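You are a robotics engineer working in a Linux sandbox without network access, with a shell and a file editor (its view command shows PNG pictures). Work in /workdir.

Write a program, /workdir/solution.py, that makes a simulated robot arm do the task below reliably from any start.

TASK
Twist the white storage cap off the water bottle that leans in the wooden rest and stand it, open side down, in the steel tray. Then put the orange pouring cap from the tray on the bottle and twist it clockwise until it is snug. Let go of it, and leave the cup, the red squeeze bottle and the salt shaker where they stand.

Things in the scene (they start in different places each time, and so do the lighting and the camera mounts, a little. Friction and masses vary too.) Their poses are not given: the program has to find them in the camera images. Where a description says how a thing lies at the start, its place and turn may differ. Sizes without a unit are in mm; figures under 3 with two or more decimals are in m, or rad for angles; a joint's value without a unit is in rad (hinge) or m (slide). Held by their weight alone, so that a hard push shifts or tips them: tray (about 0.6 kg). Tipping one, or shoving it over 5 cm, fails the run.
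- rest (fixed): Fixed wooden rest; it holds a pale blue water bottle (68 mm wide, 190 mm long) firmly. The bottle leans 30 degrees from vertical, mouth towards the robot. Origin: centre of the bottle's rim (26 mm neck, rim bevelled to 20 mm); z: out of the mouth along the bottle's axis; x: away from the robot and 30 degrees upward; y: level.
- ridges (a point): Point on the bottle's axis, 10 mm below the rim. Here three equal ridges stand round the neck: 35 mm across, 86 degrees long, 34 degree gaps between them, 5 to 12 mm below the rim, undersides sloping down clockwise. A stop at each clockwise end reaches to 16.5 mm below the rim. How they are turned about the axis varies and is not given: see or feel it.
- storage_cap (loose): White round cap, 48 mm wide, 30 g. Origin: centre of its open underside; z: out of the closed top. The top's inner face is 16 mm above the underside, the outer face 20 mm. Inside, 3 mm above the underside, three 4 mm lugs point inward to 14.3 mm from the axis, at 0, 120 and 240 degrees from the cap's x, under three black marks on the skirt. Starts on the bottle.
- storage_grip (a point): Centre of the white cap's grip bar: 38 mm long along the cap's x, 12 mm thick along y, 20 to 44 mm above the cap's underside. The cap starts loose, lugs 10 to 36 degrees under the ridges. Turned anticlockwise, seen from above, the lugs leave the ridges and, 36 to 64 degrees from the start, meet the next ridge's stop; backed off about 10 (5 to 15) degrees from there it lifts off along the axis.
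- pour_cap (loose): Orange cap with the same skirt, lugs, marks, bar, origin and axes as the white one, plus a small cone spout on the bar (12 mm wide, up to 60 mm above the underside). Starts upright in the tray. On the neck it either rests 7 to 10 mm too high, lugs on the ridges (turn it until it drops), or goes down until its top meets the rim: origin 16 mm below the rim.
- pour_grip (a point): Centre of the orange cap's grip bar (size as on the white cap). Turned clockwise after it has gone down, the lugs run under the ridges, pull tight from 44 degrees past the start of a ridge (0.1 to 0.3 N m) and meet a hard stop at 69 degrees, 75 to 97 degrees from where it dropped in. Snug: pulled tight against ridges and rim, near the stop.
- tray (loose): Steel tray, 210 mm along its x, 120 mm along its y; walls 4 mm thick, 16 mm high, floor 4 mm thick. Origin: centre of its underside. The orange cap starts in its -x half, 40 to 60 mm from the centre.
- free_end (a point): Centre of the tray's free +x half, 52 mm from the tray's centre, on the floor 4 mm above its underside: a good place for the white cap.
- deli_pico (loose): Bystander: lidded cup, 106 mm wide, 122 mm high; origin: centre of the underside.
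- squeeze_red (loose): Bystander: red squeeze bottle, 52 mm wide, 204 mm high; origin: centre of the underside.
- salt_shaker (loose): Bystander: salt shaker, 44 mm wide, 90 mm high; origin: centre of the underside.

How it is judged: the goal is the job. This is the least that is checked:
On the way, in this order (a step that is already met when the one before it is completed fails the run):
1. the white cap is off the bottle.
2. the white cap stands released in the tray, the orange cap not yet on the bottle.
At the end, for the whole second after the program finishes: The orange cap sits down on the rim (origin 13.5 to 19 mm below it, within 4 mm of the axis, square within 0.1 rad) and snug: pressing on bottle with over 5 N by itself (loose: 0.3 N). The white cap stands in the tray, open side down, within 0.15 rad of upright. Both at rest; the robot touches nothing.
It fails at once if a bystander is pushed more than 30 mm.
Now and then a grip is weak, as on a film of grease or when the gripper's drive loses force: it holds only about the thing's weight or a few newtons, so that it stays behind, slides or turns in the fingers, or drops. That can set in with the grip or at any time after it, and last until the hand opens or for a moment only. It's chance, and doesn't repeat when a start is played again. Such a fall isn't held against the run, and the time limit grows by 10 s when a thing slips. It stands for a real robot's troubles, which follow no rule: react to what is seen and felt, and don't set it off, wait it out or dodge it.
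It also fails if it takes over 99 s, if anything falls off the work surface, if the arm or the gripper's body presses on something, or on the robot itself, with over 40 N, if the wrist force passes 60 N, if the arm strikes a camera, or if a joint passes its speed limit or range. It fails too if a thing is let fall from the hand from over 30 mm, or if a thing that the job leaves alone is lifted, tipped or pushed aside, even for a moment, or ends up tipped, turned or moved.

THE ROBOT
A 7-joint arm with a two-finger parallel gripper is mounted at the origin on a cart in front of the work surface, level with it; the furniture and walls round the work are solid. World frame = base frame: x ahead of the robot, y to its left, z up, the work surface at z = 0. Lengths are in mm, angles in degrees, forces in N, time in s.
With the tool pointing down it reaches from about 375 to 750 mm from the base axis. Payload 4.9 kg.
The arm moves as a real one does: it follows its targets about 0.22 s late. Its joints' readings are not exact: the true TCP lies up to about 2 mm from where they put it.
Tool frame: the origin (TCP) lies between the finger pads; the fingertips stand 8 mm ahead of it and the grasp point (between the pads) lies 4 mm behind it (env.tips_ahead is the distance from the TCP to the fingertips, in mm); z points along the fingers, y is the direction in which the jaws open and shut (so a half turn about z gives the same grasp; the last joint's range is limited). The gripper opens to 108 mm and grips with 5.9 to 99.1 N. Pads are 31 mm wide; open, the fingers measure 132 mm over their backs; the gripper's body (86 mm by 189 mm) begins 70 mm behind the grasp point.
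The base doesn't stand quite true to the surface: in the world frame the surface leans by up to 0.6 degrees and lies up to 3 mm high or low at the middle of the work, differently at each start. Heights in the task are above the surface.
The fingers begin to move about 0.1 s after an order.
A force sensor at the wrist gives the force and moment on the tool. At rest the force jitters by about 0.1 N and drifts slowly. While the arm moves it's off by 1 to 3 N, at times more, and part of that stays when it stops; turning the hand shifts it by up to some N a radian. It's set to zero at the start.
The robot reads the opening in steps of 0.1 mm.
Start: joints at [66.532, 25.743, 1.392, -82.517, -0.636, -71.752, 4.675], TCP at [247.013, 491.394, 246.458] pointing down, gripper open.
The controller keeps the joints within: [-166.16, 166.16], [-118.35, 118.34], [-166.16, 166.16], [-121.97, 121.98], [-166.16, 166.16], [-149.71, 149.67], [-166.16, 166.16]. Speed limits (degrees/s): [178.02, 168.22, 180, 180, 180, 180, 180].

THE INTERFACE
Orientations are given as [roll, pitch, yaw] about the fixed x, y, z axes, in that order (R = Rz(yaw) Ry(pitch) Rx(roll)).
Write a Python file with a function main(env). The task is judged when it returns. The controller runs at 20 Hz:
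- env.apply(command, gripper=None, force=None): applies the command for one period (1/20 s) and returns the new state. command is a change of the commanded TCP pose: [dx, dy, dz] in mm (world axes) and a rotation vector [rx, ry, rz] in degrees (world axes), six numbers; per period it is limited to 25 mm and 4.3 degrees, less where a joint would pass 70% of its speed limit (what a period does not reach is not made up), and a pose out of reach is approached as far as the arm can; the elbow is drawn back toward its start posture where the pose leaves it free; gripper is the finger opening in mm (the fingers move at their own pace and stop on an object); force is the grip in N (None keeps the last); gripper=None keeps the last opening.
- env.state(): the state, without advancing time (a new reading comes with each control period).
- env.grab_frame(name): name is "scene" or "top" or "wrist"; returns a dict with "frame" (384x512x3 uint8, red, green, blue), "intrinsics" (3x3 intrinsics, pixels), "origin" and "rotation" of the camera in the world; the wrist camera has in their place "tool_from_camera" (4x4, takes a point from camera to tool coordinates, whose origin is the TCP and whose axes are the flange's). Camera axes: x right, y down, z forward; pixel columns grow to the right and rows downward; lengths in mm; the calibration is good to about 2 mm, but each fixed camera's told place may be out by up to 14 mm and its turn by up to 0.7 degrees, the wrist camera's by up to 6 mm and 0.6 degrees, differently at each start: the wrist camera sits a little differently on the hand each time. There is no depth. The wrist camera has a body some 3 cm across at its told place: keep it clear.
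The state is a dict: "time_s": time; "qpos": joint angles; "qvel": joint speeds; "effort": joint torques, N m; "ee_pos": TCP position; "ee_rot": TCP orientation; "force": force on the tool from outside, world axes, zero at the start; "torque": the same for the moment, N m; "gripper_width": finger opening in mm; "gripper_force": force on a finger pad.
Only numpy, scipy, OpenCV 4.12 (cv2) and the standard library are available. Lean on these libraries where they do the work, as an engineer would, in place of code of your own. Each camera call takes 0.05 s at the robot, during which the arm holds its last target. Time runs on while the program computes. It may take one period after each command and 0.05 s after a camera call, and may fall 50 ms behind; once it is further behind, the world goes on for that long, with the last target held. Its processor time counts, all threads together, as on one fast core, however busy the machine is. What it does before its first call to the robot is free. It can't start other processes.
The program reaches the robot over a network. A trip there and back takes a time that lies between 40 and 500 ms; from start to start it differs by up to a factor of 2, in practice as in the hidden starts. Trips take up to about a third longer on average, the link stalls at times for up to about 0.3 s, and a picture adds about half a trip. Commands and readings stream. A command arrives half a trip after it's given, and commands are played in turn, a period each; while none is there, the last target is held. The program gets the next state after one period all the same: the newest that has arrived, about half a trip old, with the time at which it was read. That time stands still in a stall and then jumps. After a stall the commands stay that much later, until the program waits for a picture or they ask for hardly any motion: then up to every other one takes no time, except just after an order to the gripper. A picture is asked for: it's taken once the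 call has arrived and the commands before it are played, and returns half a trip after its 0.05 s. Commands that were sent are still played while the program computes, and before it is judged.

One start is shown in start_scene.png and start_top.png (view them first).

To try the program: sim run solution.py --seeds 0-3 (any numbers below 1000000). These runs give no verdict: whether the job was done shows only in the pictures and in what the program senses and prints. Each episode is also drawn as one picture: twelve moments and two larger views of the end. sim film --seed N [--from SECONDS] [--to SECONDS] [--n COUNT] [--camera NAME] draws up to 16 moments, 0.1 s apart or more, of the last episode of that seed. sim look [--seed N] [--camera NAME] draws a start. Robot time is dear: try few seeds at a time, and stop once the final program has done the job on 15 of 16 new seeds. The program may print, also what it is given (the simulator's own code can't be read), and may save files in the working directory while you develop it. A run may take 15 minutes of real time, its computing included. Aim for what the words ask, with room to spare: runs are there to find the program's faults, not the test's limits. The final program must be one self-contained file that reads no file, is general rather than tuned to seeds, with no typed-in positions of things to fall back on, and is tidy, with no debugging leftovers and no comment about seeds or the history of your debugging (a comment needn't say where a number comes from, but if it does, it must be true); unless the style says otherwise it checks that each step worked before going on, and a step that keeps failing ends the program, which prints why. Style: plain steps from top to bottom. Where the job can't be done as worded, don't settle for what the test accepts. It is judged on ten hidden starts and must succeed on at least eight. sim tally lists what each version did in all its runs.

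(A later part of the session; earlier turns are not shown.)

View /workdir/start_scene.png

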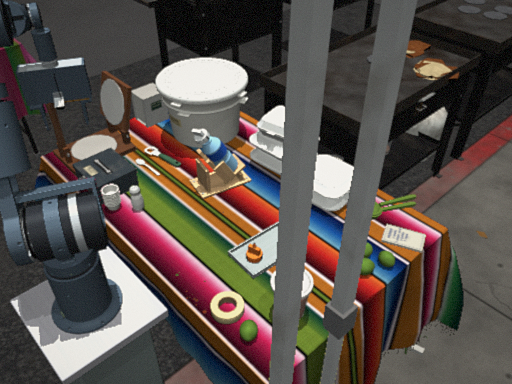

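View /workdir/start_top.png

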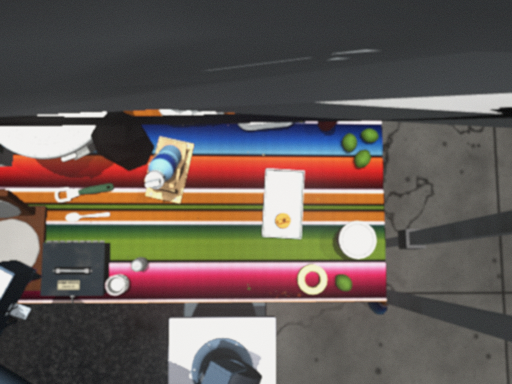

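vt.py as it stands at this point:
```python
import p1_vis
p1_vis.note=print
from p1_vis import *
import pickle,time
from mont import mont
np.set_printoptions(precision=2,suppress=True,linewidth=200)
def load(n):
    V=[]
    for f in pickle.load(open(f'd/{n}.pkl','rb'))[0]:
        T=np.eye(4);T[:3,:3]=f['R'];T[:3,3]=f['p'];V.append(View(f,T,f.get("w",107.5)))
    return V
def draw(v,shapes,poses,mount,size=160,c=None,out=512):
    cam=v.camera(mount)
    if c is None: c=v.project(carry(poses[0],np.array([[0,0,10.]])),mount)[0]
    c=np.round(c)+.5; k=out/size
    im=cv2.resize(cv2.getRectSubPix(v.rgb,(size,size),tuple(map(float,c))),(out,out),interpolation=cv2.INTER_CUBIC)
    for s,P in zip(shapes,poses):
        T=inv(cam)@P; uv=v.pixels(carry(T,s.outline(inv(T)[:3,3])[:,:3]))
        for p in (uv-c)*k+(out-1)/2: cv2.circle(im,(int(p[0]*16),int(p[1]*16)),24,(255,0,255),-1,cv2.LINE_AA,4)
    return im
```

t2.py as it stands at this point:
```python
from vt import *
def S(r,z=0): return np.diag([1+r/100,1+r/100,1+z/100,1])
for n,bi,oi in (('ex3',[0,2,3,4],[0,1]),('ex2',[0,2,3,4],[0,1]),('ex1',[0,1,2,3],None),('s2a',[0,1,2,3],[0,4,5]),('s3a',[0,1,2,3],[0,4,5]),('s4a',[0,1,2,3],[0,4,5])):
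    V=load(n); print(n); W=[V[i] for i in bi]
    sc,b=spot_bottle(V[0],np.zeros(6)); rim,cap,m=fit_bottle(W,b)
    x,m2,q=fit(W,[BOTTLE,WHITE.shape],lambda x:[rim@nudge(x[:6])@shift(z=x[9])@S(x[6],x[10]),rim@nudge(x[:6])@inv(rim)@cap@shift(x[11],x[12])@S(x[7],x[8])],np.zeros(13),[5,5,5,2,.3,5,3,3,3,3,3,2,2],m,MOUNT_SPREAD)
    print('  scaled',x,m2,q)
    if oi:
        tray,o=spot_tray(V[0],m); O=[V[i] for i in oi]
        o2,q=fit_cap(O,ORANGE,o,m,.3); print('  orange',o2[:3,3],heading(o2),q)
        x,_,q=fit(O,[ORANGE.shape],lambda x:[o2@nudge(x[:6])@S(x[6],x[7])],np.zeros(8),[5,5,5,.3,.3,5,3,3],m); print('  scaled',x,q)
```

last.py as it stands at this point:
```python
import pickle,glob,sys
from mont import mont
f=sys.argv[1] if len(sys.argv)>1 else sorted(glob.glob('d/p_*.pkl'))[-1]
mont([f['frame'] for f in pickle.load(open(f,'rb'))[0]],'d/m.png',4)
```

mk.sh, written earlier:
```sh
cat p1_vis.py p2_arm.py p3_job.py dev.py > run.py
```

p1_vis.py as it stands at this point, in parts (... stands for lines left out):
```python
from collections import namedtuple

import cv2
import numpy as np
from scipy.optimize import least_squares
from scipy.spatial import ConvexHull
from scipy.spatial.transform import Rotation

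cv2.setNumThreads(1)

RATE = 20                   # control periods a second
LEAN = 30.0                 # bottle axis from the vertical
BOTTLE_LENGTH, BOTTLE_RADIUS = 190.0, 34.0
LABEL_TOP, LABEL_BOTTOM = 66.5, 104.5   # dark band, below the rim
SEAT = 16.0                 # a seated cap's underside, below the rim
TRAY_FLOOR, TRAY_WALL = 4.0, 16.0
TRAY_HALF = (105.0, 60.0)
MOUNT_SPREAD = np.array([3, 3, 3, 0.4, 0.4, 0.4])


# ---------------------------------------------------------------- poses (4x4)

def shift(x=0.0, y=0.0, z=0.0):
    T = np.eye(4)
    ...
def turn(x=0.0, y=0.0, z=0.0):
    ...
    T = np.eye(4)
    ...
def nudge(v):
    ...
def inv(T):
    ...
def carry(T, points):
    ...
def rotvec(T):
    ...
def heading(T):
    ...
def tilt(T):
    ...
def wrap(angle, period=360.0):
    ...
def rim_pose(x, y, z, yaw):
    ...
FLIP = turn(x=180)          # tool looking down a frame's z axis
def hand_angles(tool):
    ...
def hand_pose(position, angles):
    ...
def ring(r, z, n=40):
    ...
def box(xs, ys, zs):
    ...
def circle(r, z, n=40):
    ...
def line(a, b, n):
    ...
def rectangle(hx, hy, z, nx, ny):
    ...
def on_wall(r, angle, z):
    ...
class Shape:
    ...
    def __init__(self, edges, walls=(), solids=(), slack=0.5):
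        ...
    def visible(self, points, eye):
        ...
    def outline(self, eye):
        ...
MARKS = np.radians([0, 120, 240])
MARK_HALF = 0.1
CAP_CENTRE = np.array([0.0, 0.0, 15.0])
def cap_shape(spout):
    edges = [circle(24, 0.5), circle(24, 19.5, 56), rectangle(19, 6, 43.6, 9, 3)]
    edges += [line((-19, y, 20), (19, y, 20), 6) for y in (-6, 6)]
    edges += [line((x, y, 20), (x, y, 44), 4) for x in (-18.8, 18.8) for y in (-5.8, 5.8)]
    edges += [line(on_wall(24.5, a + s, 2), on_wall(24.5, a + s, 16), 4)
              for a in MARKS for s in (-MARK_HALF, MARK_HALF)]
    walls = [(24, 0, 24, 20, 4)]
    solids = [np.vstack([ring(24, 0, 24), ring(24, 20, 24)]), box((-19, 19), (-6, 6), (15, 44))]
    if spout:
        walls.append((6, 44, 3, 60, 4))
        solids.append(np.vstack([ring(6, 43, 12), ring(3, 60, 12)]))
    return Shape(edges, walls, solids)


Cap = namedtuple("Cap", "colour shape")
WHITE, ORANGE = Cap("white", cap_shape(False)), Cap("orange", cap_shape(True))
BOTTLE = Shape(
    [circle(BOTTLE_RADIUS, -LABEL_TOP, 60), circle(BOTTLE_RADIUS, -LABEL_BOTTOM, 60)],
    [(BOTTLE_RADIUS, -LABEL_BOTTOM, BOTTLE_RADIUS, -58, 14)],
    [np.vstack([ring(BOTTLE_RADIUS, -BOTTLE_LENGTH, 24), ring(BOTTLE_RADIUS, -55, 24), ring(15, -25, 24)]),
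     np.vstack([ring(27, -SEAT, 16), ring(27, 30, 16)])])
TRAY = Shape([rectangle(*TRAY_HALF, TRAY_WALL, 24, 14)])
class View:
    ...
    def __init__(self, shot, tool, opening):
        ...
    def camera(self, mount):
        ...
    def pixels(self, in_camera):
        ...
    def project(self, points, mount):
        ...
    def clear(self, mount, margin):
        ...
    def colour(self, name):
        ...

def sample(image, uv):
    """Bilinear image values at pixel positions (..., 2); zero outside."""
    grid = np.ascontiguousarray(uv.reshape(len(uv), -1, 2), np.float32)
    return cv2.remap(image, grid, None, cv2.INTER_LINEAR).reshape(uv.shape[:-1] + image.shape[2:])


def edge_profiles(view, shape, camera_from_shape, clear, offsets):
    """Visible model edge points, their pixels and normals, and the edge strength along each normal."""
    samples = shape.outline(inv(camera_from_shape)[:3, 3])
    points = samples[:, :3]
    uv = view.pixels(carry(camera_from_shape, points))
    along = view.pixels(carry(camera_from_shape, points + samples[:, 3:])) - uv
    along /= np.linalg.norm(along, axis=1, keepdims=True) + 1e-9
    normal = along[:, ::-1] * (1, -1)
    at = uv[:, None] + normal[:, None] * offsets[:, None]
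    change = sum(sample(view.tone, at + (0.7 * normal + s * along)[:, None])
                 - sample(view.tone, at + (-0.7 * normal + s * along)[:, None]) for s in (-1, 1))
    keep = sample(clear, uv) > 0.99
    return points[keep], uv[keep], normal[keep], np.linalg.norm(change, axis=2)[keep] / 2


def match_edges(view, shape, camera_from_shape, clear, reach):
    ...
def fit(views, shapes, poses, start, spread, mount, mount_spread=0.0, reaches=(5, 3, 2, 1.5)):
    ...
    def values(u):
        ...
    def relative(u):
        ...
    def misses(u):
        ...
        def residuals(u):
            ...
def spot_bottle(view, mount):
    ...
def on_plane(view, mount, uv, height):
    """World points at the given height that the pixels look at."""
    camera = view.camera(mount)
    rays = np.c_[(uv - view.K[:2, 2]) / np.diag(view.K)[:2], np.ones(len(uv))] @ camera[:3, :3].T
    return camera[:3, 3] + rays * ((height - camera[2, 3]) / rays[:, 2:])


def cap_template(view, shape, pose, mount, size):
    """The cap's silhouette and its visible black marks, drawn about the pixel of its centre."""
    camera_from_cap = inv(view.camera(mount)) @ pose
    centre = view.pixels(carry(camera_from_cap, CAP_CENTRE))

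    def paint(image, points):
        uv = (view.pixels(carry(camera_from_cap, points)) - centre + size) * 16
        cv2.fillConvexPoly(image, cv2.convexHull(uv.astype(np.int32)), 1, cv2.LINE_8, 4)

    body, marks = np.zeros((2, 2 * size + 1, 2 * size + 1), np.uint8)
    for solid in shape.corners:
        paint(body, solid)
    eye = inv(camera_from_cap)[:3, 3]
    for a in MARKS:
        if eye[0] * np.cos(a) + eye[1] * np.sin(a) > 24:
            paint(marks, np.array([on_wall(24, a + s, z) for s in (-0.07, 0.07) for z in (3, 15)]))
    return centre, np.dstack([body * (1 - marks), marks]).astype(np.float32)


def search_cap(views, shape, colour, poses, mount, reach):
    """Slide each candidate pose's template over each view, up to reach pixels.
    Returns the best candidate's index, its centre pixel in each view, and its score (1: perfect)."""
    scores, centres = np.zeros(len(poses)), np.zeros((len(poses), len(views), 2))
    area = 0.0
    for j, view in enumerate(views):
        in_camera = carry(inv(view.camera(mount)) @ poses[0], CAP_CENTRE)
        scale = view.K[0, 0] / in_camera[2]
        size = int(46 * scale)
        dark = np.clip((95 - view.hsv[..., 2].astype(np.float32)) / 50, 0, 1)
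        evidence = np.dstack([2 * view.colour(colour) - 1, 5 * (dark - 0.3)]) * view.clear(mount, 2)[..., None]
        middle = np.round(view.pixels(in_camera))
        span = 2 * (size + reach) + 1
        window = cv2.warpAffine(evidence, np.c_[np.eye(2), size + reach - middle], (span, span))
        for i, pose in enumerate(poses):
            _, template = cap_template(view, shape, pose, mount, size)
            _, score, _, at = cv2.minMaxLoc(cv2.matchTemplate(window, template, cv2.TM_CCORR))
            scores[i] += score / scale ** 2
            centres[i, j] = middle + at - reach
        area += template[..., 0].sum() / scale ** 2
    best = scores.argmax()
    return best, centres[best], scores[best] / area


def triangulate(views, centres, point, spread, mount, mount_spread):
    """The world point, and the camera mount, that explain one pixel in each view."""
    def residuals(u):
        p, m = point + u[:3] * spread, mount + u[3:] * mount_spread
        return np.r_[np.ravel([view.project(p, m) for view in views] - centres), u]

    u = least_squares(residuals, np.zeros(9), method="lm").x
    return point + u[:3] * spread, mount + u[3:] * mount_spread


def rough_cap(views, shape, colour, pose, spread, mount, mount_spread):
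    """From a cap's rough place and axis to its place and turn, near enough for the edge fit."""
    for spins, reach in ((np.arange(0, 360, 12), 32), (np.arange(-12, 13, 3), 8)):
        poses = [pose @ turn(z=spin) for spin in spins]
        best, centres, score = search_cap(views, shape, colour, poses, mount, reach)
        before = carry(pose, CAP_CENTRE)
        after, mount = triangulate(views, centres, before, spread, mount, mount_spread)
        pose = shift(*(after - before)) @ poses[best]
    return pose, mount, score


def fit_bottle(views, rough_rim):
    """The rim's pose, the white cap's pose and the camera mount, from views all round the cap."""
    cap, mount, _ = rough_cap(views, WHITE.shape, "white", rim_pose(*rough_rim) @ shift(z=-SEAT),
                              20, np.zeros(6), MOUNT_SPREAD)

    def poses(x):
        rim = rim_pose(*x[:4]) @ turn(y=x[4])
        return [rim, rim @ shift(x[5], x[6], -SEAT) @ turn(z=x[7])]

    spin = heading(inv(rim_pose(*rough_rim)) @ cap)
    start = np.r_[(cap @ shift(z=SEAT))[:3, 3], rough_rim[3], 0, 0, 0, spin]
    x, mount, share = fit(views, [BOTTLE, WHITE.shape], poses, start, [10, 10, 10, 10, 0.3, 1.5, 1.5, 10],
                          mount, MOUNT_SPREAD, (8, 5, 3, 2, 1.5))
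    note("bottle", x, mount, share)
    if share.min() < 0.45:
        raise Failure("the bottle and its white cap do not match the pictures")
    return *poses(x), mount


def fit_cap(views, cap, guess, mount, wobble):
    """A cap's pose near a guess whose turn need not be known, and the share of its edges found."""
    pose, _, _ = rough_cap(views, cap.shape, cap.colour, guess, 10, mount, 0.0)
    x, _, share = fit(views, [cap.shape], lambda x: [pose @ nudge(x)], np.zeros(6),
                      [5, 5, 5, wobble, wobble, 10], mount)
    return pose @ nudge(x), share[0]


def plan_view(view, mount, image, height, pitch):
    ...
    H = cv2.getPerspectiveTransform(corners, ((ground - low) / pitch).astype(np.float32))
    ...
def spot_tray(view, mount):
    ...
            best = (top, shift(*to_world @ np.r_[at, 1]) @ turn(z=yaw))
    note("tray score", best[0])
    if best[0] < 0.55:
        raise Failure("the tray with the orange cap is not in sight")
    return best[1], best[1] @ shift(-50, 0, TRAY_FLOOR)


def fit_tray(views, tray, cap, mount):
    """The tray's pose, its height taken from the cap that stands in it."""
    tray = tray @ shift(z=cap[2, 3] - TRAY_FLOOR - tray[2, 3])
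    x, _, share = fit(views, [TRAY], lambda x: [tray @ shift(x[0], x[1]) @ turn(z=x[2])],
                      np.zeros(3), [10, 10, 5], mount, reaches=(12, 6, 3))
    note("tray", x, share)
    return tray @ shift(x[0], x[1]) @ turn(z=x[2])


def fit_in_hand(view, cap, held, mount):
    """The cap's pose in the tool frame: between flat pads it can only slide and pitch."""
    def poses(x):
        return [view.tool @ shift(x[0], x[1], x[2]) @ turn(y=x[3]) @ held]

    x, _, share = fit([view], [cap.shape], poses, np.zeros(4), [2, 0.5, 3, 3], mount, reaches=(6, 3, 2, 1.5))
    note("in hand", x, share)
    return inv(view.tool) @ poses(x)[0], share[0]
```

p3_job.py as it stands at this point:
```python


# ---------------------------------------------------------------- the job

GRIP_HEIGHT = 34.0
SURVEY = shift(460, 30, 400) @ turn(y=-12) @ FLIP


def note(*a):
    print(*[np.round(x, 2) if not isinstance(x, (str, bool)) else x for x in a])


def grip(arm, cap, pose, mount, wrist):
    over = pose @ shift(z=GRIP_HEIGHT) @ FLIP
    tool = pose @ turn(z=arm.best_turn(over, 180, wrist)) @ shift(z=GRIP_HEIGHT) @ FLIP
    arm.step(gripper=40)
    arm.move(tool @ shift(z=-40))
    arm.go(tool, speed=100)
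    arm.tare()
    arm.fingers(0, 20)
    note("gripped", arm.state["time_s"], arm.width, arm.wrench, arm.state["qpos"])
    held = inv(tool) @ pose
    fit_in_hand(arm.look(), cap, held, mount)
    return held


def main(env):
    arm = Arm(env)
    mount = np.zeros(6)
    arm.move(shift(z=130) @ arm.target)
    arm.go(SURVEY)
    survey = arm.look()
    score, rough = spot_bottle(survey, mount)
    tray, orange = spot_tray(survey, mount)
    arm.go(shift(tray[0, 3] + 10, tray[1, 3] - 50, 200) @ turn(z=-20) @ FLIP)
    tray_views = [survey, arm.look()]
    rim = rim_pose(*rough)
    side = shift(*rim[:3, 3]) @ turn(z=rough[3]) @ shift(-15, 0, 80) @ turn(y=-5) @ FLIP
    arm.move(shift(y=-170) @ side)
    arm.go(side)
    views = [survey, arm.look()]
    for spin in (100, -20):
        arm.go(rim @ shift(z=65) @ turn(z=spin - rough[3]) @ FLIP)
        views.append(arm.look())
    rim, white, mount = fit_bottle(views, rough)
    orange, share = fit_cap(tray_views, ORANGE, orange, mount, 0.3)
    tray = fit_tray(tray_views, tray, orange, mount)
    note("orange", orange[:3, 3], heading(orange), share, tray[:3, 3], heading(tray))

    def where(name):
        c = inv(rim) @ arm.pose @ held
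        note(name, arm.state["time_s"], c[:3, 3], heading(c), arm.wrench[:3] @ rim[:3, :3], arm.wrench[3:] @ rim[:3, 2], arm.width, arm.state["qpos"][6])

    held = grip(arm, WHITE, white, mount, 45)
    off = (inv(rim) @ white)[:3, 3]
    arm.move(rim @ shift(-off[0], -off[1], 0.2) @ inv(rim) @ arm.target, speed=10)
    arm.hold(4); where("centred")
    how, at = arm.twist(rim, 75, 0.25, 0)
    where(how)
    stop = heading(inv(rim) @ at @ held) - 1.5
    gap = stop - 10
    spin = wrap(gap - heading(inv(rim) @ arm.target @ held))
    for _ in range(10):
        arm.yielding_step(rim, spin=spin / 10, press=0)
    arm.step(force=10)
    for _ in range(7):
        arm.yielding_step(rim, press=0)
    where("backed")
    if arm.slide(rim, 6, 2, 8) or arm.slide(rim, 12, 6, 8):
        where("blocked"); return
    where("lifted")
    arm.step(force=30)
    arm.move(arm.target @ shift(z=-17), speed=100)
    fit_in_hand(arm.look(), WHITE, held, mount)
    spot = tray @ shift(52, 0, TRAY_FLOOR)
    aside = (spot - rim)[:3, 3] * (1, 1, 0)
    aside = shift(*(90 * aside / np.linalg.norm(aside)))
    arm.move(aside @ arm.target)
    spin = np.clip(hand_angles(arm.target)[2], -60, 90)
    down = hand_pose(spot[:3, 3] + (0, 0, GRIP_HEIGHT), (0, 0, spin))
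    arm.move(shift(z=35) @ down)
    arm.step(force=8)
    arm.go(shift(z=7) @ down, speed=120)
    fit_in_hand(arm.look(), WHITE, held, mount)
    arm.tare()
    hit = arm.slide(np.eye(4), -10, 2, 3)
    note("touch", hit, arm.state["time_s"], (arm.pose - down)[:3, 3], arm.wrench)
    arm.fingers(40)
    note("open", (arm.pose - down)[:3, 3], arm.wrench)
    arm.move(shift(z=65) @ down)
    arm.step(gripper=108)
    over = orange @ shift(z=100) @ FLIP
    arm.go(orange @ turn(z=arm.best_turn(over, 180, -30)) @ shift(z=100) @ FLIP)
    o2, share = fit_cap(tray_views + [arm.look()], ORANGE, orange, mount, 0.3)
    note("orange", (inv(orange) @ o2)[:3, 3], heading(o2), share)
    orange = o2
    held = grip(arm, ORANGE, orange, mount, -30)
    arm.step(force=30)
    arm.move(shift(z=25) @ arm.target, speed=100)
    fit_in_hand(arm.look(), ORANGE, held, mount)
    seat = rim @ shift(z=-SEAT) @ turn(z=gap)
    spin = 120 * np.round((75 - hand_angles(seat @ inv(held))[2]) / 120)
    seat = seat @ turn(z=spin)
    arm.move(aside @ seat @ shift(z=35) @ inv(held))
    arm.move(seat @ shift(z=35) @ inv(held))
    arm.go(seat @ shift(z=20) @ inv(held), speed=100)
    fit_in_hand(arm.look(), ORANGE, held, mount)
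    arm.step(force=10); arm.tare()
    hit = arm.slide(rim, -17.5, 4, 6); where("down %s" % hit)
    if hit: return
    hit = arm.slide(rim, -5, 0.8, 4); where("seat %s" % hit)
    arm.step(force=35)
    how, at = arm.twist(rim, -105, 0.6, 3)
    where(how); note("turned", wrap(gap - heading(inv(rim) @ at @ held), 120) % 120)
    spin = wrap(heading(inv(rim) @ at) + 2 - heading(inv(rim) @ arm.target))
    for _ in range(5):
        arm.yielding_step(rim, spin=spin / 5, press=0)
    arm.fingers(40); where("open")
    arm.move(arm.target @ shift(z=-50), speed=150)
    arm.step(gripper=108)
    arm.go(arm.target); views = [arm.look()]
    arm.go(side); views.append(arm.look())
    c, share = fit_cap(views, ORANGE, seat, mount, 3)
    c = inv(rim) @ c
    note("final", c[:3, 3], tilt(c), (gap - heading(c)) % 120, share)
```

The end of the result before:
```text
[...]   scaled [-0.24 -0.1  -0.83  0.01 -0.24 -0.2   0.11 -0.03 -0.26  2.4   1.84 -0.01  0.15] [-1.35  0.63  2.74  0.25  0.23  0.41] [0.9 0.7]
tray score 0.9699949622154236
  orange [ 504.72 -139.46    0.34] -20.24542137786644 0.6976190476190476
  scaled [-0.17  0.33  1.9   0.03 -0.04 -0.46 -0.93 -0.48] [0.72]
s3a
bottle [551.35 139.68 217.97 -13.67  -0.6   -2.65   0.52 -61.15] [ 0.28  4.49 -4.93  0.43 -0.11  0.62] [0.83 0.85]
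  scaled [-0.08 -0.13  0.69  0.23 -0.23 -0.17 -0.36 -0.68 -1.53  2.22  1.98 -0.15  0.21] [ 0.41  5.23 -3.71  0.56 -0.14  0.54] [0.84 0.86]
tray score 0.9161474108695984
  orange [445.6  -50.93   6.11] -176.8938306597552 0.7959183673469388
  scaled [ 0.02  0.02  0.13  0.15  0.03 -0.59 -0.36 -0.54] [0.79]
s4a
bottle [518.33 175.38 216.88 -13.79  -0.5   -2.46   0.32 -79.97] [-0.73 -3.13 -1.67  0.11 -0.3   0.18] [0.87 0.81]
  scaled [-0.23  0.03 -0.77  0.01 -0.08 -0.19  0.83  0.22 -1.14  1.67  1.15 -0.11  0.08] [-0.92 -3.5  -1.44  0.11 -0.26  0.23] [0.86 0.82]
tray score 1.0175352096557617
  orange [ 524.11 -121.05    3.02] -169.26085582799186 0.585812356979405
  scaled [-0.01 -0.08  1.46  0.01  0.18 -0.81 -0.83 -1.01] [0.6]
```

```bash
cd /workdir; python3 - <<'E'
s=open('p1_vis.py').read()
s=s.replace("66.5, 104.5","65.5, 104.5").replace("43.6, 9, 3","43.3, 9, 3")
s=s.replace("def edge_profiles(view, shape, camera_from_shape, clear, offsets):","def edge_profiles(view, shape, camera_from_shape, clear, offsets, moved=0.0):")
s=s.replace("""    normal = along[:, ::-1] * (1, -1)
""","""    uv, normal = uv + moved, along[:, ::-1] * (1, -1)
""")
a=s.index("def search_cap");b=s.index("def triangulate")
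s=s[:a]+'''def search_cap(views, cap, poses, mount, reach):
    """Slide each candidate pose's template over each view, up to reach pixels, and rate it by
    silhouette, marks and edges. Returns the best candidate and its centre pixel in each view."""
    scores, centres = np.zeros(len(poses)), np.zeros((len(poses), len(views), 2))
    for j, view in enumerate(views):
        from_world, clear = inv(view.camera(mount)), view.clear(mount, 2)
        in_camera = carry(from_world @ poses[0], CAP_CENTRE)
        scale = view.K[0, 0] / in_camera[2]
        size = int(46 * scale)
        dark = np.clip((95 - view.hsv[..., 2].astype(np.float32)) / 50, 0, 1)
        evidence = np.dstack([2 * view.colour(cap.colour) - 1, 5 * (dark - 0.3)]) * clear[..., None]
        middle = np.round(view.pixels(in_camera))
        span = 2 * (size + reach) + 1
        window = cv2.warpAffine(evidence, np.c_[np.eye(2), size + reach - middle], (span, span))
        for i, pose in enumerate(poses):
            centre, template = cap_template(view, cap.shape, pose, mount, size)
            _, overlap, _, at = cv2.minMaxLoc(cv2.matchTemplate(window, template, cv2.TM_CCORR))
            centres[i, j] = middle + at - reach
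            strength = edge_profiles(view, cap.shape, from_world @ pose, clear,
                                     np.array([-1.0, 0, 1]), centres[i, j] - centre)[3]
            scores[i] += overlap / scale ** 2 + 40 * (np.minimum(strength.max(1), 0.2) - 0.08).sum()
    best = scores.argmax()
    SCORES.append(scores)
    return poses[best], centres[best]


'''+s[b:]
a=s.index("def rough_cap");b=s.index("def fit_bottle")
s=s[:a]+'''def rough_cap(views, cap, pose, spread, mount, mount_spread):
    """From a cap's rough place and axis to its place and turn, near enough for the edge fit."""
    for step, reach in ((30, 32), (6, 6)):
        poses = [pose @ turn(z=spin) for spin in range(0, 360, step)]
        pose, centres = search_cap(views, cap, poses, mount, reach)
        before = carry(pose, CAP_CENTRE)
        after, mount = triangulate(views, centres, before, spread, mount, mount_spread)
        pose = shift(*(after - before)) @ pose
    return pose, mount


'''+s[b:]
s=s.replace('cap, mount, _ = rough_cap(views, WHITE.shape, "white", rim_pose(*rough_rim) @ shift(z=-SEAT),\n                              20,','cap, mount = rough_cap(views, WHITE, rim_pose(*rough_rim) @ shift(z=-SEAT),\n                           20,')
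s=s.replace("pose, _, _ = rough_cap(views, cap.shape, cap.colour, guess,","pose, _ = rough_cap(views, cap, guess,")
s=s.replace("cv2.setNumThreads(1)\n","cv2.setNumThreads(1)\nSCORES=[]\n")
a=s.index("def fit_tray");b=s.index("def fit_in_hand")
s=s[:a]+'''def fit_tray(view, tray, mount):
    x, _, _ = fit([view], [TRAY], lambda x: [tray @ shift(x[0], x[1]) @ turn(z=x[2])],
                  np.zeros(3), [10, 10, 5], mount, reaches=(10, 5, 3))
    return tray @ shift(x[0], x[1]) @ turn(z=x[2])


'''+s[b:]
open('p1_vis.py','w').write(s)

s=open('p3_job.py').read()
a=s.index("    arm.go(shift(tray[0, 3] + 10");b=s.index("    rim = rim_pose(*rough)")
s=s[:a]+s[b:]
s=s.replace("    arm.move(shift(y=-170) @ side)\n","")
a=s.index("    orange, share = fit_cap(tray_views, ORANGE");b=s.index("    def where")
s=s[:a]+"    tray = fit_tray(survey, tray, mount)\n    note('tray', tray[:3, 3], heading(tray))\n"+s[b:]
s=s.replace("arm.go(shift(z=7) @ down, speed=120)","arm.go(shift(z=11) @ down, speed=120)").replace("-10, 2, 3)","-21, 2.5, 3)")
s=s.replace("""    arm.move(shift(z=65) @ down)
    arm.step(gripper=108)
""","""    floor = arm.pose[2, 3] - GRIP_HEIGHT
    arm.move(shift(z=35) @ down)
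    arm.step(gripper=108)
    arm.go(shift(z=65) @ down)
    tray_views = [arm.look()]
    orange[2, 3] = floor
""").replace("note(\"orange\", (inv","note(\"orange\", o2[:3,3], (inv").replace("    over = orange @ shift(z=100) @ FLIP\n    arm.go(orange @ turn(z=arm.best_turn(over, 180, -30)) @ shift(z=100) @ FLIP)","    arm.go(hand_pose(orange[:3, 3] + (0, 0, 85), (0, 0, 30)))")
s=s.replace("-17.5, 4, 6)","-16, 4, 6)").replace("-5, 0.8, 4)","-8, 1.0, 4)")
open('p3_job.py','w').write(s)
E
cat > t2.py <<'E'
from vt import *
def margin():
    s=SCORES[-1]; i=s.argmax(); d=np.abs(wrap((np.arange(len(s))-i)*360/len(s))); return round(s[i]-s[d>25].max())
for n,bi,oi in (('ex3',[0,2,3,4],[1,7]),('ex2',[0,2,3,4],[0,1]),('s2a',[0,1,2,3],[4,5]),('s3a',[0,1,2,3],[4,5]),('s4a',[0,1,2,3],[4,5])):
    V=load(n); print(n); W=[V[i] for i in bi]; t=time.time()
    sc,b=spot_bottle(V[0],np.zeros(6)); rim,cap,m=fit_bottle(W,b); print('  margin',margin(),time.time()-t)
    t=time.time();tray,o=spot_tray(V[0],m); print(time.time()-t); O=[V[i] for i in oi];t=time.time()
    o2,q=fit_cap(O,ORANGE,o,m,.3); print('  orange',o2[:3,3],heading(o2),q,margin(),time.time()-t)
E
OMP_NUM_THREADS=1 python3 t2.py; sh mk.sh; sim run run.py --seeds 2;python3 last.py
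```

View /workdir/d/m.png

```text
ex3
bottle [518.8  175.06 218.18 -13.    -0.16  -3.02   0.67 -80.95] [-0.6  -3.59 -3.4   0.04 -0.3   0.06] [0.84 0.8 ]
  margin 616 1.429455280303955
tray score 0.9988539814949036
0.5311887264251709
  orange [ 523.71 -121.19    3.16] -47.992286705780735 0.8432835820895522 132 0.5722072124481201
ex2
bottle [518.53 174.97 219.06 -13.07  -0.17  -3.08   0.68 -81.04] [-0.33 -3.25 -3.93  0.02 -0.34  0.11] [0.84 0.81]
  margin 603 1.512274980545044
tray score 1.0038580894470215
0.47380948066711426
  orange [ 523.06 -121.57    0.62] -50.249130297441006 0.7635135135135135 18 0.35062718391418457
s2a
bottle [522.25 151.82 214.1    5.19  -0.8   -3.2    0.36 -62.65] [-1.53  0.58  2.11  0.21  0.25  0.43] [0.91 0.69]
  margin 560 1.2882823944091797
tray score 0.9716407060623169
0.49860167503356934
  orange [ 504.83 -139.38    0.16] -23.39912991729485 0.7 11 0.6360561847686768
s3a
bottle [551.58 139.73 217.86 -13.84  -0.48  -2.83   0.41 -61.03] [ 0.26  4.09 -4.43  0.37 -0.11  0.68] [0.86 0.84]
  margin 287 1.4960284233093262
tray score 0.9152864217758179
0.4922349452972412
  orange [446.39 -51.3    8.77] 14.486401878201153 0.8046875 130 0.5903596878051758
s4a
bottle [518.69 175.41 216.77 -13.89  -0.36  -2.71   0.23 -79.97] [-0.78 -3.21 -1.06  0.12 -0.29  0.18] [0.87 0.82]
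  margin 620 1.4511752128601074
tray score 1.015726089477539
0.37135791778564453
  orange [ 524.41 -121.22    1.28] -49.485916745860656 0.773851590106007 42 0.6657769680023193
seed 2: ran (62.45 s, 1.6 s of it while the program computed)
  peaks (forces smoothed over 0.04 s; joint_speed as a share of its limit): {'wrist_N': 20.49, 'joint_speed': 0.41}
  printed:
    tray score 0.99
    bottle [518.43 174.96 218.31 -13.19  -0.15  -2.93   0.61 -80.82] [-0.94 -3.58 -3.25 -0.01 -0.27  0.09] [0.83 0.79]
    tray [ 563.55 -122.4     0.  ] 5.16
    gripped 16.68 11.98 [ 0.67 -0.22  0.02 -0.02 -0.17  0.  ] [  48.69   15.91  -13.88 -114.36  -34.23  -34.5   -24.12]
    in hand [-0.56 -0.04  2.16 -0.37] [0.79]
    centred 17.83 [ -0.51   0.29 -15.87] -80.83 [-0.13  0.02 -0.55] -0.0 11.98 -25.31
    stop 21.74 [  0.3   -0.21 -15.82] -23.46 [ 1.13 -0.51 -0.41] -0.27 11.98 -81.41
    backed 22.64 [ -0.51  -0.67 -15.65] -31.46 [ 0.18 -0.13 -0.21] -0.0 11.98 -74.9
    lifted 25.22 [ 0.18 -0.08 -3.19] -34.96 [-0.27  0.14 -1.  ] 0.0 11.98 -73.2
    in hand [ 0.04 -0.37 -1.04 -0.28] [0.81]
    in hand [ 0.4  -0.22 -0.36 -0.93] [0.76]
    touch True 31.85 [ 0.12 -0.01  1.77] [-0.92  1.19  5.56  0.18  0.25 -0.01]
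    open [-0.14  0.01 -1.08] [-0.71  0.07  0.11  0.    0.    0.  ]
    orange [ 524.25 -120.75    3.45] [14.46  8.59  0.54] -47.99 0.79
    gripped 40.75 11.98 [-0.08 -0.15  0.71  0.02 -0.    0.01] [ -1.29  41.97 -11.56 -94.89  11.1  -44.2   30.05]
    in hand [ 0.19 -0.02 -2.36 -0.17] [0.84]
    in hand [ 0.2  -0.06 -2.52 -0.05] [0.89]
    in hand [ 0.11  0.09 -0.97 -1.2 ] [0.7]
    down False 47.84 [ 0.03  0.01 -8.65] 85.04 [-0.01  0.04  0.3 ] 0.01 11.98 -9.18
    seat True 50.94 [  0.04  -0.   -18.11] 85.04 [-1.57 -0.39  8.02] 0.01 11.98 -11.58
    stop 55.85 [ -0.11   0.11 -18.19] -1.99 [-0.2   0.88  7.13] 0.63 11.86 61.54
    turned 87.03
    open 56.88 [ -0.09  -0.08 -18.24] -0.15 [-0.09 -0.02 -0.05] 0.0 40.0 61.1
    final [ -0.38  -0.18 -16.84] 0.67 85.64 0.79
    /workdir/d/p_1799215447.730.pkl
seed 2 drawn, picture: /workdir/pics/film_9_2.png
1 run
```

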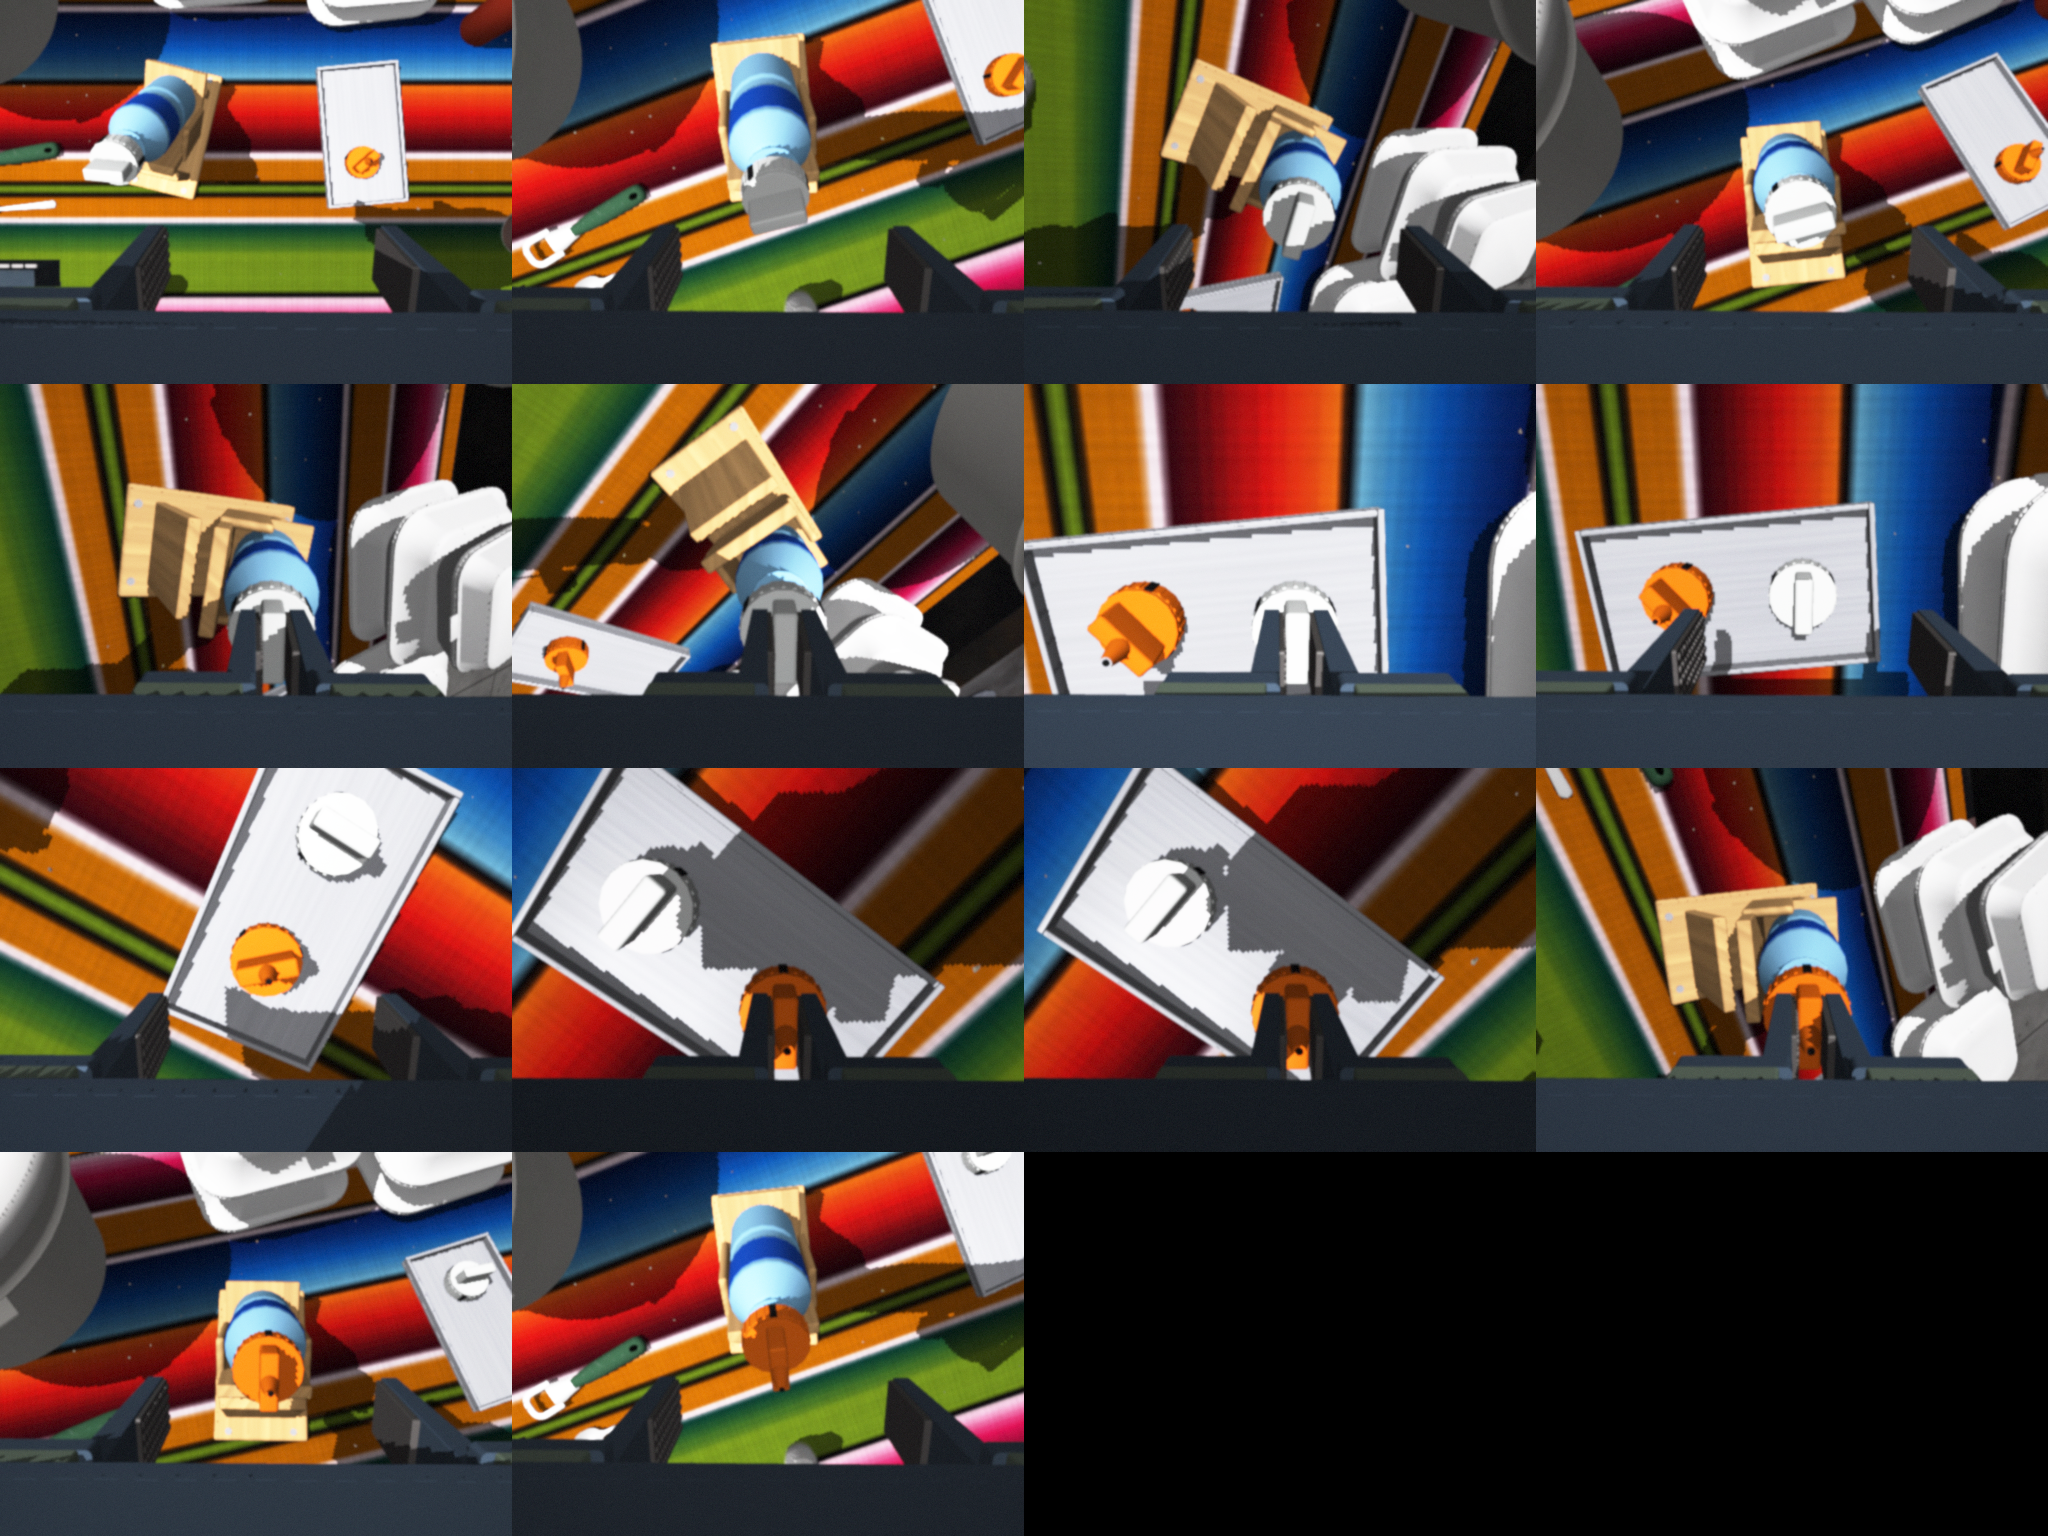

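```bash
cd /workdir; mv d/p_*.pkl d/ex4.pkl; python3 - <<'E'
s=open('p1_vis.py').read()
a=s.index("def cap_template");b=s.index("def triangulate")
s=s[:a]+'''def cap_template(view, shape, camera_from_cap, size):
    """The cap drawn about the pixel of its centre: silhouette, black marks and edge directions."""
    centre = view.pixels(carry(camera_from_cap, CAP_CENTRE))
    eye = inv(camera_from_cap)[:3, 3]

    def place(points):
        return view.pixels(carry(camera_from_cap, points)) - centre + size

    def paint(image, points):
        cv2.fillConvexPoly(image, cv2.convexHull((place(points) * 16).astype(np.int32)), 1, cv2.LINE_8, 4)

    body, marks = np.zeros((2, 2 * size + 1, 2 * size + 1), np.uint8)
    for solid in shape.corners:
        paint(body, solid)
    for a in MARKS:
        if eye[0] * np.cos(a) + eye[1] * np.sin(a) > CAP_RADIUS:
            paint(marks, np.array([on_wall(CAP_RADIUS, a + s, z) for s in (-0.07, 0.07) for z in (3, 15)]))
    template = np.dstack([body * (1 - marks), marks, np.zeros(body.shape + (2,))]).astype(np.float32)
    template *= (np.linalg.norm(eye) / view.K[0, 0]) ** 2
    samples = shape.outline(eye)
    uv = place(samples[:, :3])
    along = place(samples[:, :3] + samples[:, 3:]) - uv
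    double = 2 * np.arctan2(along[:, 1], along[:, 0])
    col, row = np.clip(np.round(uv), 0, 2 * size).astype(int).T
    template[row, col, 2:] = -10 * np.c_[np.cos(double), np.sin(double)]
    return template


def cap_evidence(view, colour, mount):
    """The picture's counterpart of cap_template. Edge directions are held as doubled angles."""
    dark = np.clip((95 - view.hsv[..., 2].astype(np.float32)) / 50, 0, 1)
    gx, gy = (cv2.Sobel(view.tone, -1, *order, scale=1 / 8) for order in ((1, 0), (0, 1)))
    xx, yy, xy = ((a * b).sum(2) for a, b in ((gx, gx), (gy, gy), (gx, gy)))
    edges = cv2.GaussianBlur(np.dstack([xx - yy, 2 * xy]) / (xx + yy + 0.002)[..., None], (0, 0), 0.7)
    return np.dstack([2 * view.colour(colour) - 1, 5 * (dark - 0.3), edges]) * view.clear(mount, 2)[..., None]


def search_cap(views, cap, poses, mount, reach):
    """Slide each candidate pose's template over each view, up to reach pixels.
    Returns the best candidate and its centre pixel in each view."""
    scores, centres = np.zeros(len(poses)), np.zeros((len(poses), len(views), 2))
    for j, view in enumerate(views):
        from_world = inv(view.camera(mount))
        in_camera = carry(from_world @ poses[0], CAP_CENTRE)
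        size = int(46 * view.K[0, 0] / in_camera[2])
        middle = np.round(view.pixels(in_camera))
        span = 2 * (size + reach) + 1
        window = cv2.warpAffine(cap_evidence(view, cap.colour, mount),
                                np.c_[np.eye(2), size + reach - middle], (span, span))
        for i, pose in enumerate(poses):
            template = cap_template(view, cap.shape, from_world @ pose, size)
            _, score, _, at = cv2.minMaxLoc(cv2.matchTemplate(window, template, cv2.TM_CCORR))
            scores[i] += score
            centres[i, j] = middle + at - reach
    best = scores.argmax()
    SCORES.append(scores)
    return poses[best], centres[best]


'''+s[b:]
s=s.replace("def edge_profiles(view, shape, camera_from_shape, clear, offsets, moved=0.0):","def edge_profiles(view, shape, camera_from_shape, clear, offsets):")
s=s.replace("""    uv, normal = uv + moved, along[:, ::-1] * (1, -1)
""","""    normal = along[:, ::-1] * (1, -1)
""")
s=s.replace("TRAY_FLOOR, TRAY_WALL =","CAP_RADIUS = 24.0\nTRAY_FLOOR, TRAY_WALL =")
open('p1_vis.py','w').write(s)
E
cat > t2.py <<'E'
from vt import *
def margin():
    s=SCORES[-1]; i=s.argmax(); d=np.abs(wrap((np.arange(len(s))-i)*360/len(s))); return round(s[i]),round(s[i]-s[d>25].max())
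for n,bi,oi in (('ex4',[0,1,2,3],[7,8]),('ex3',[0,2,3,4],[1,7]),('ex2',[0,2,3,4],[0,1]),('s2a',[0,1,2,3],[4,5]),('s3a',[0,1,2,3],[4,5]),('s4a',[0,1,2,3],[4,5])):
    V=load(n); print(n); W=[V[i] for i in bi]; t=time.time()
    sc,b=spot_bottle(V[0],np.zeros(6)); rim,cap,m=fit_bottle(W,b); print('  margin',margin(),time.time()-t)
    t=time.time();tray,o=spot_tray(V[0],m); print(time.time()-t); O=[V[i] for i in oi];t=time.time()
    o2,q=fit_cap(O,ORANGE,o,m,.3); print('  orange',o2[:3,3],heading(o2),q,margin(),time.time()-t)
    if n=='ex4':
        for idx in ([7],[8],[7,8],[9]):
          for g in (tray@shift(52,0,4),tray@shift(42,10,4),tray@shift(10,0,4)):
            o2,q=fit_cap([V[i] for i in idx],WHITE,g,m,3); print('  white',idx,o2[:3,3],heading(o2),tilt(o2),q,margin())
E
OMP_NUM_THREADS=1 python3 t2.py
```

```text
ex4
bottle [518.5  174.93 218.04 -13.28  -0.15  -2.86   0.6  -80.81] [-0.97 -3.78 -2.91 -0.04 -0.26  0.17] [0.83 0.79]
  margin (11691, 705) 1.6115083694458008
tray score 1.0078588724136353
0.41617536544799805
  orange [ 524.16 -120.88    2.4 ] -48.11112980901479 0.8 (5247, 132) 0.7768113613128662
  white [7] [ 614.67 -118.31    2.69] -89.45766357946255 1.0081408823425522 0.9202898550724637 (3071, 86)
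  white [7] [ 614.72 -118.17    3.12] -89.13170835120403 0.7086390312731756 0.8768115942028986 (3039, 77)
  white [7] [ 571.02 -138.76   11.64] -88.77943676270296 3.4373831033706588 0.2692307692307692 (2628, 41)
  white [8] [ 615.61 -118.42    3.55] 89.53135296280065 1.1745657584683284 0.7279411764705882 (3323, 28)
  white [8] [ 615.6  -118.41    3.77] 89.59240494141669 1.1905739722577735 0.7205882352941176 (3329, 34)
  white [8] [ 569.71 -142.74    8.71] -80.72296474881557 1.7480673670507831 0.24817518248175183 (2679, 46)
  white [7, 8] [ 615.43 -117.97    3.41] -90.43986409480773 0.7545259712490953 0.8113207547169812 (6335, 45)
  white [7, 8] [ 615.43 -117.98    3.38] -90.4492698679816 0.7656497194473043 0.8113207547169812 (6390, 42)
  white [7, 8] [ 569.01 -141.8    -2.31] -86.61405057421615 2.2995857166399585 0.22388059701492538 (5247, 33)
  white [9] [ 616.35 -117.31    2.05] -91.14778417444072 0.5137037930974994 0.7727272727272727 (3443, 46)
  white [9] [ 616.36 -117.29    1.95] -91.15283623752313 0.5224968954667111 0.7575757575757576 (3479, 55)
  white [9] [ 589.78 -117.47    4.81] -143.924581613932 0.6233969532694087 0.1925925925925926 (2616, 4)
ex3
bottle [518.95 175.03 217.79 -13.1   -0.15  -2.95   0.62 -80.93] [-0.68 -3.81 -2.84  0.01 -0.28  0.12] [0.83 0.79]
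  margin (11711, 712) 1.5212831497192383
tray score 1.0068731307983398
0.2974541187286377
  orange [ 523.64 -121.12    2.54] -48.0933668422058 0.8470149253731343 (6488, 239) 0.688410758972168
ex2
bottle [518.72 174.88 218.55 -13.08  -0.16  -3.     0.68 -81.1 ] [-0.47 -3.39 -3.24  0.03 -0.3   0.16] [0.84 0.8 ]
  margin (11684, 724) 1.4977447986602783
tray score 1.0092922449111938
0.3025476932525635
  orange [ 523.06 -121.65    0.2 ] -49.4646037499042 0.7627118644067796 (5501, 61) 0.44957447052001953
s2a
bottle [522.24 151.82 214.09   5.19  -0.81  -3.17   0.36 -62.67] [-1.52  0.55  2.17  0.21  0.25  0.43] [0.9  0.68]
  margin (11577, 545) 1.4138925075531006
tray score 0.9717482328414917
0.2985110282897949
  orange [ 504.9  -139.39    0.04] 155.84573837680108 0.7412587412587412 (5497, 62) 0.6167211532592773
s3a
bottle [551.55 139.74 217.96 -13.84  -0.48  -2.84   0.38 -60.99] [ 0.23  4.08 -4.54  0.37 -0.1   0.63] [0.86 0.84]
  margin (11705, 361) 1.43721604347229
tray score 0.9165939092636108
0.3129618167877197
  orange [445.98 -51.05   7.13] 14.576550544542599 0.84765625 (5355, 250) 0.6600384712219238
s4a
bottle [518.64 175.42 216.86 -13.9   -0.37  -2.71   0.22 -79.95] [-0.78 -3.18 -1.22  0.12 -0.29  0.17] [0.87 0.83]
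  margin (12211, 704) 1.4184880256652832
tray score 1.0168840885162354
0.3071894645690918
  orange [ 524.36 -121.13    1.79] -49.49552019180201 0.7773851590106007 (5678, 119) 0.6261382102966309
```

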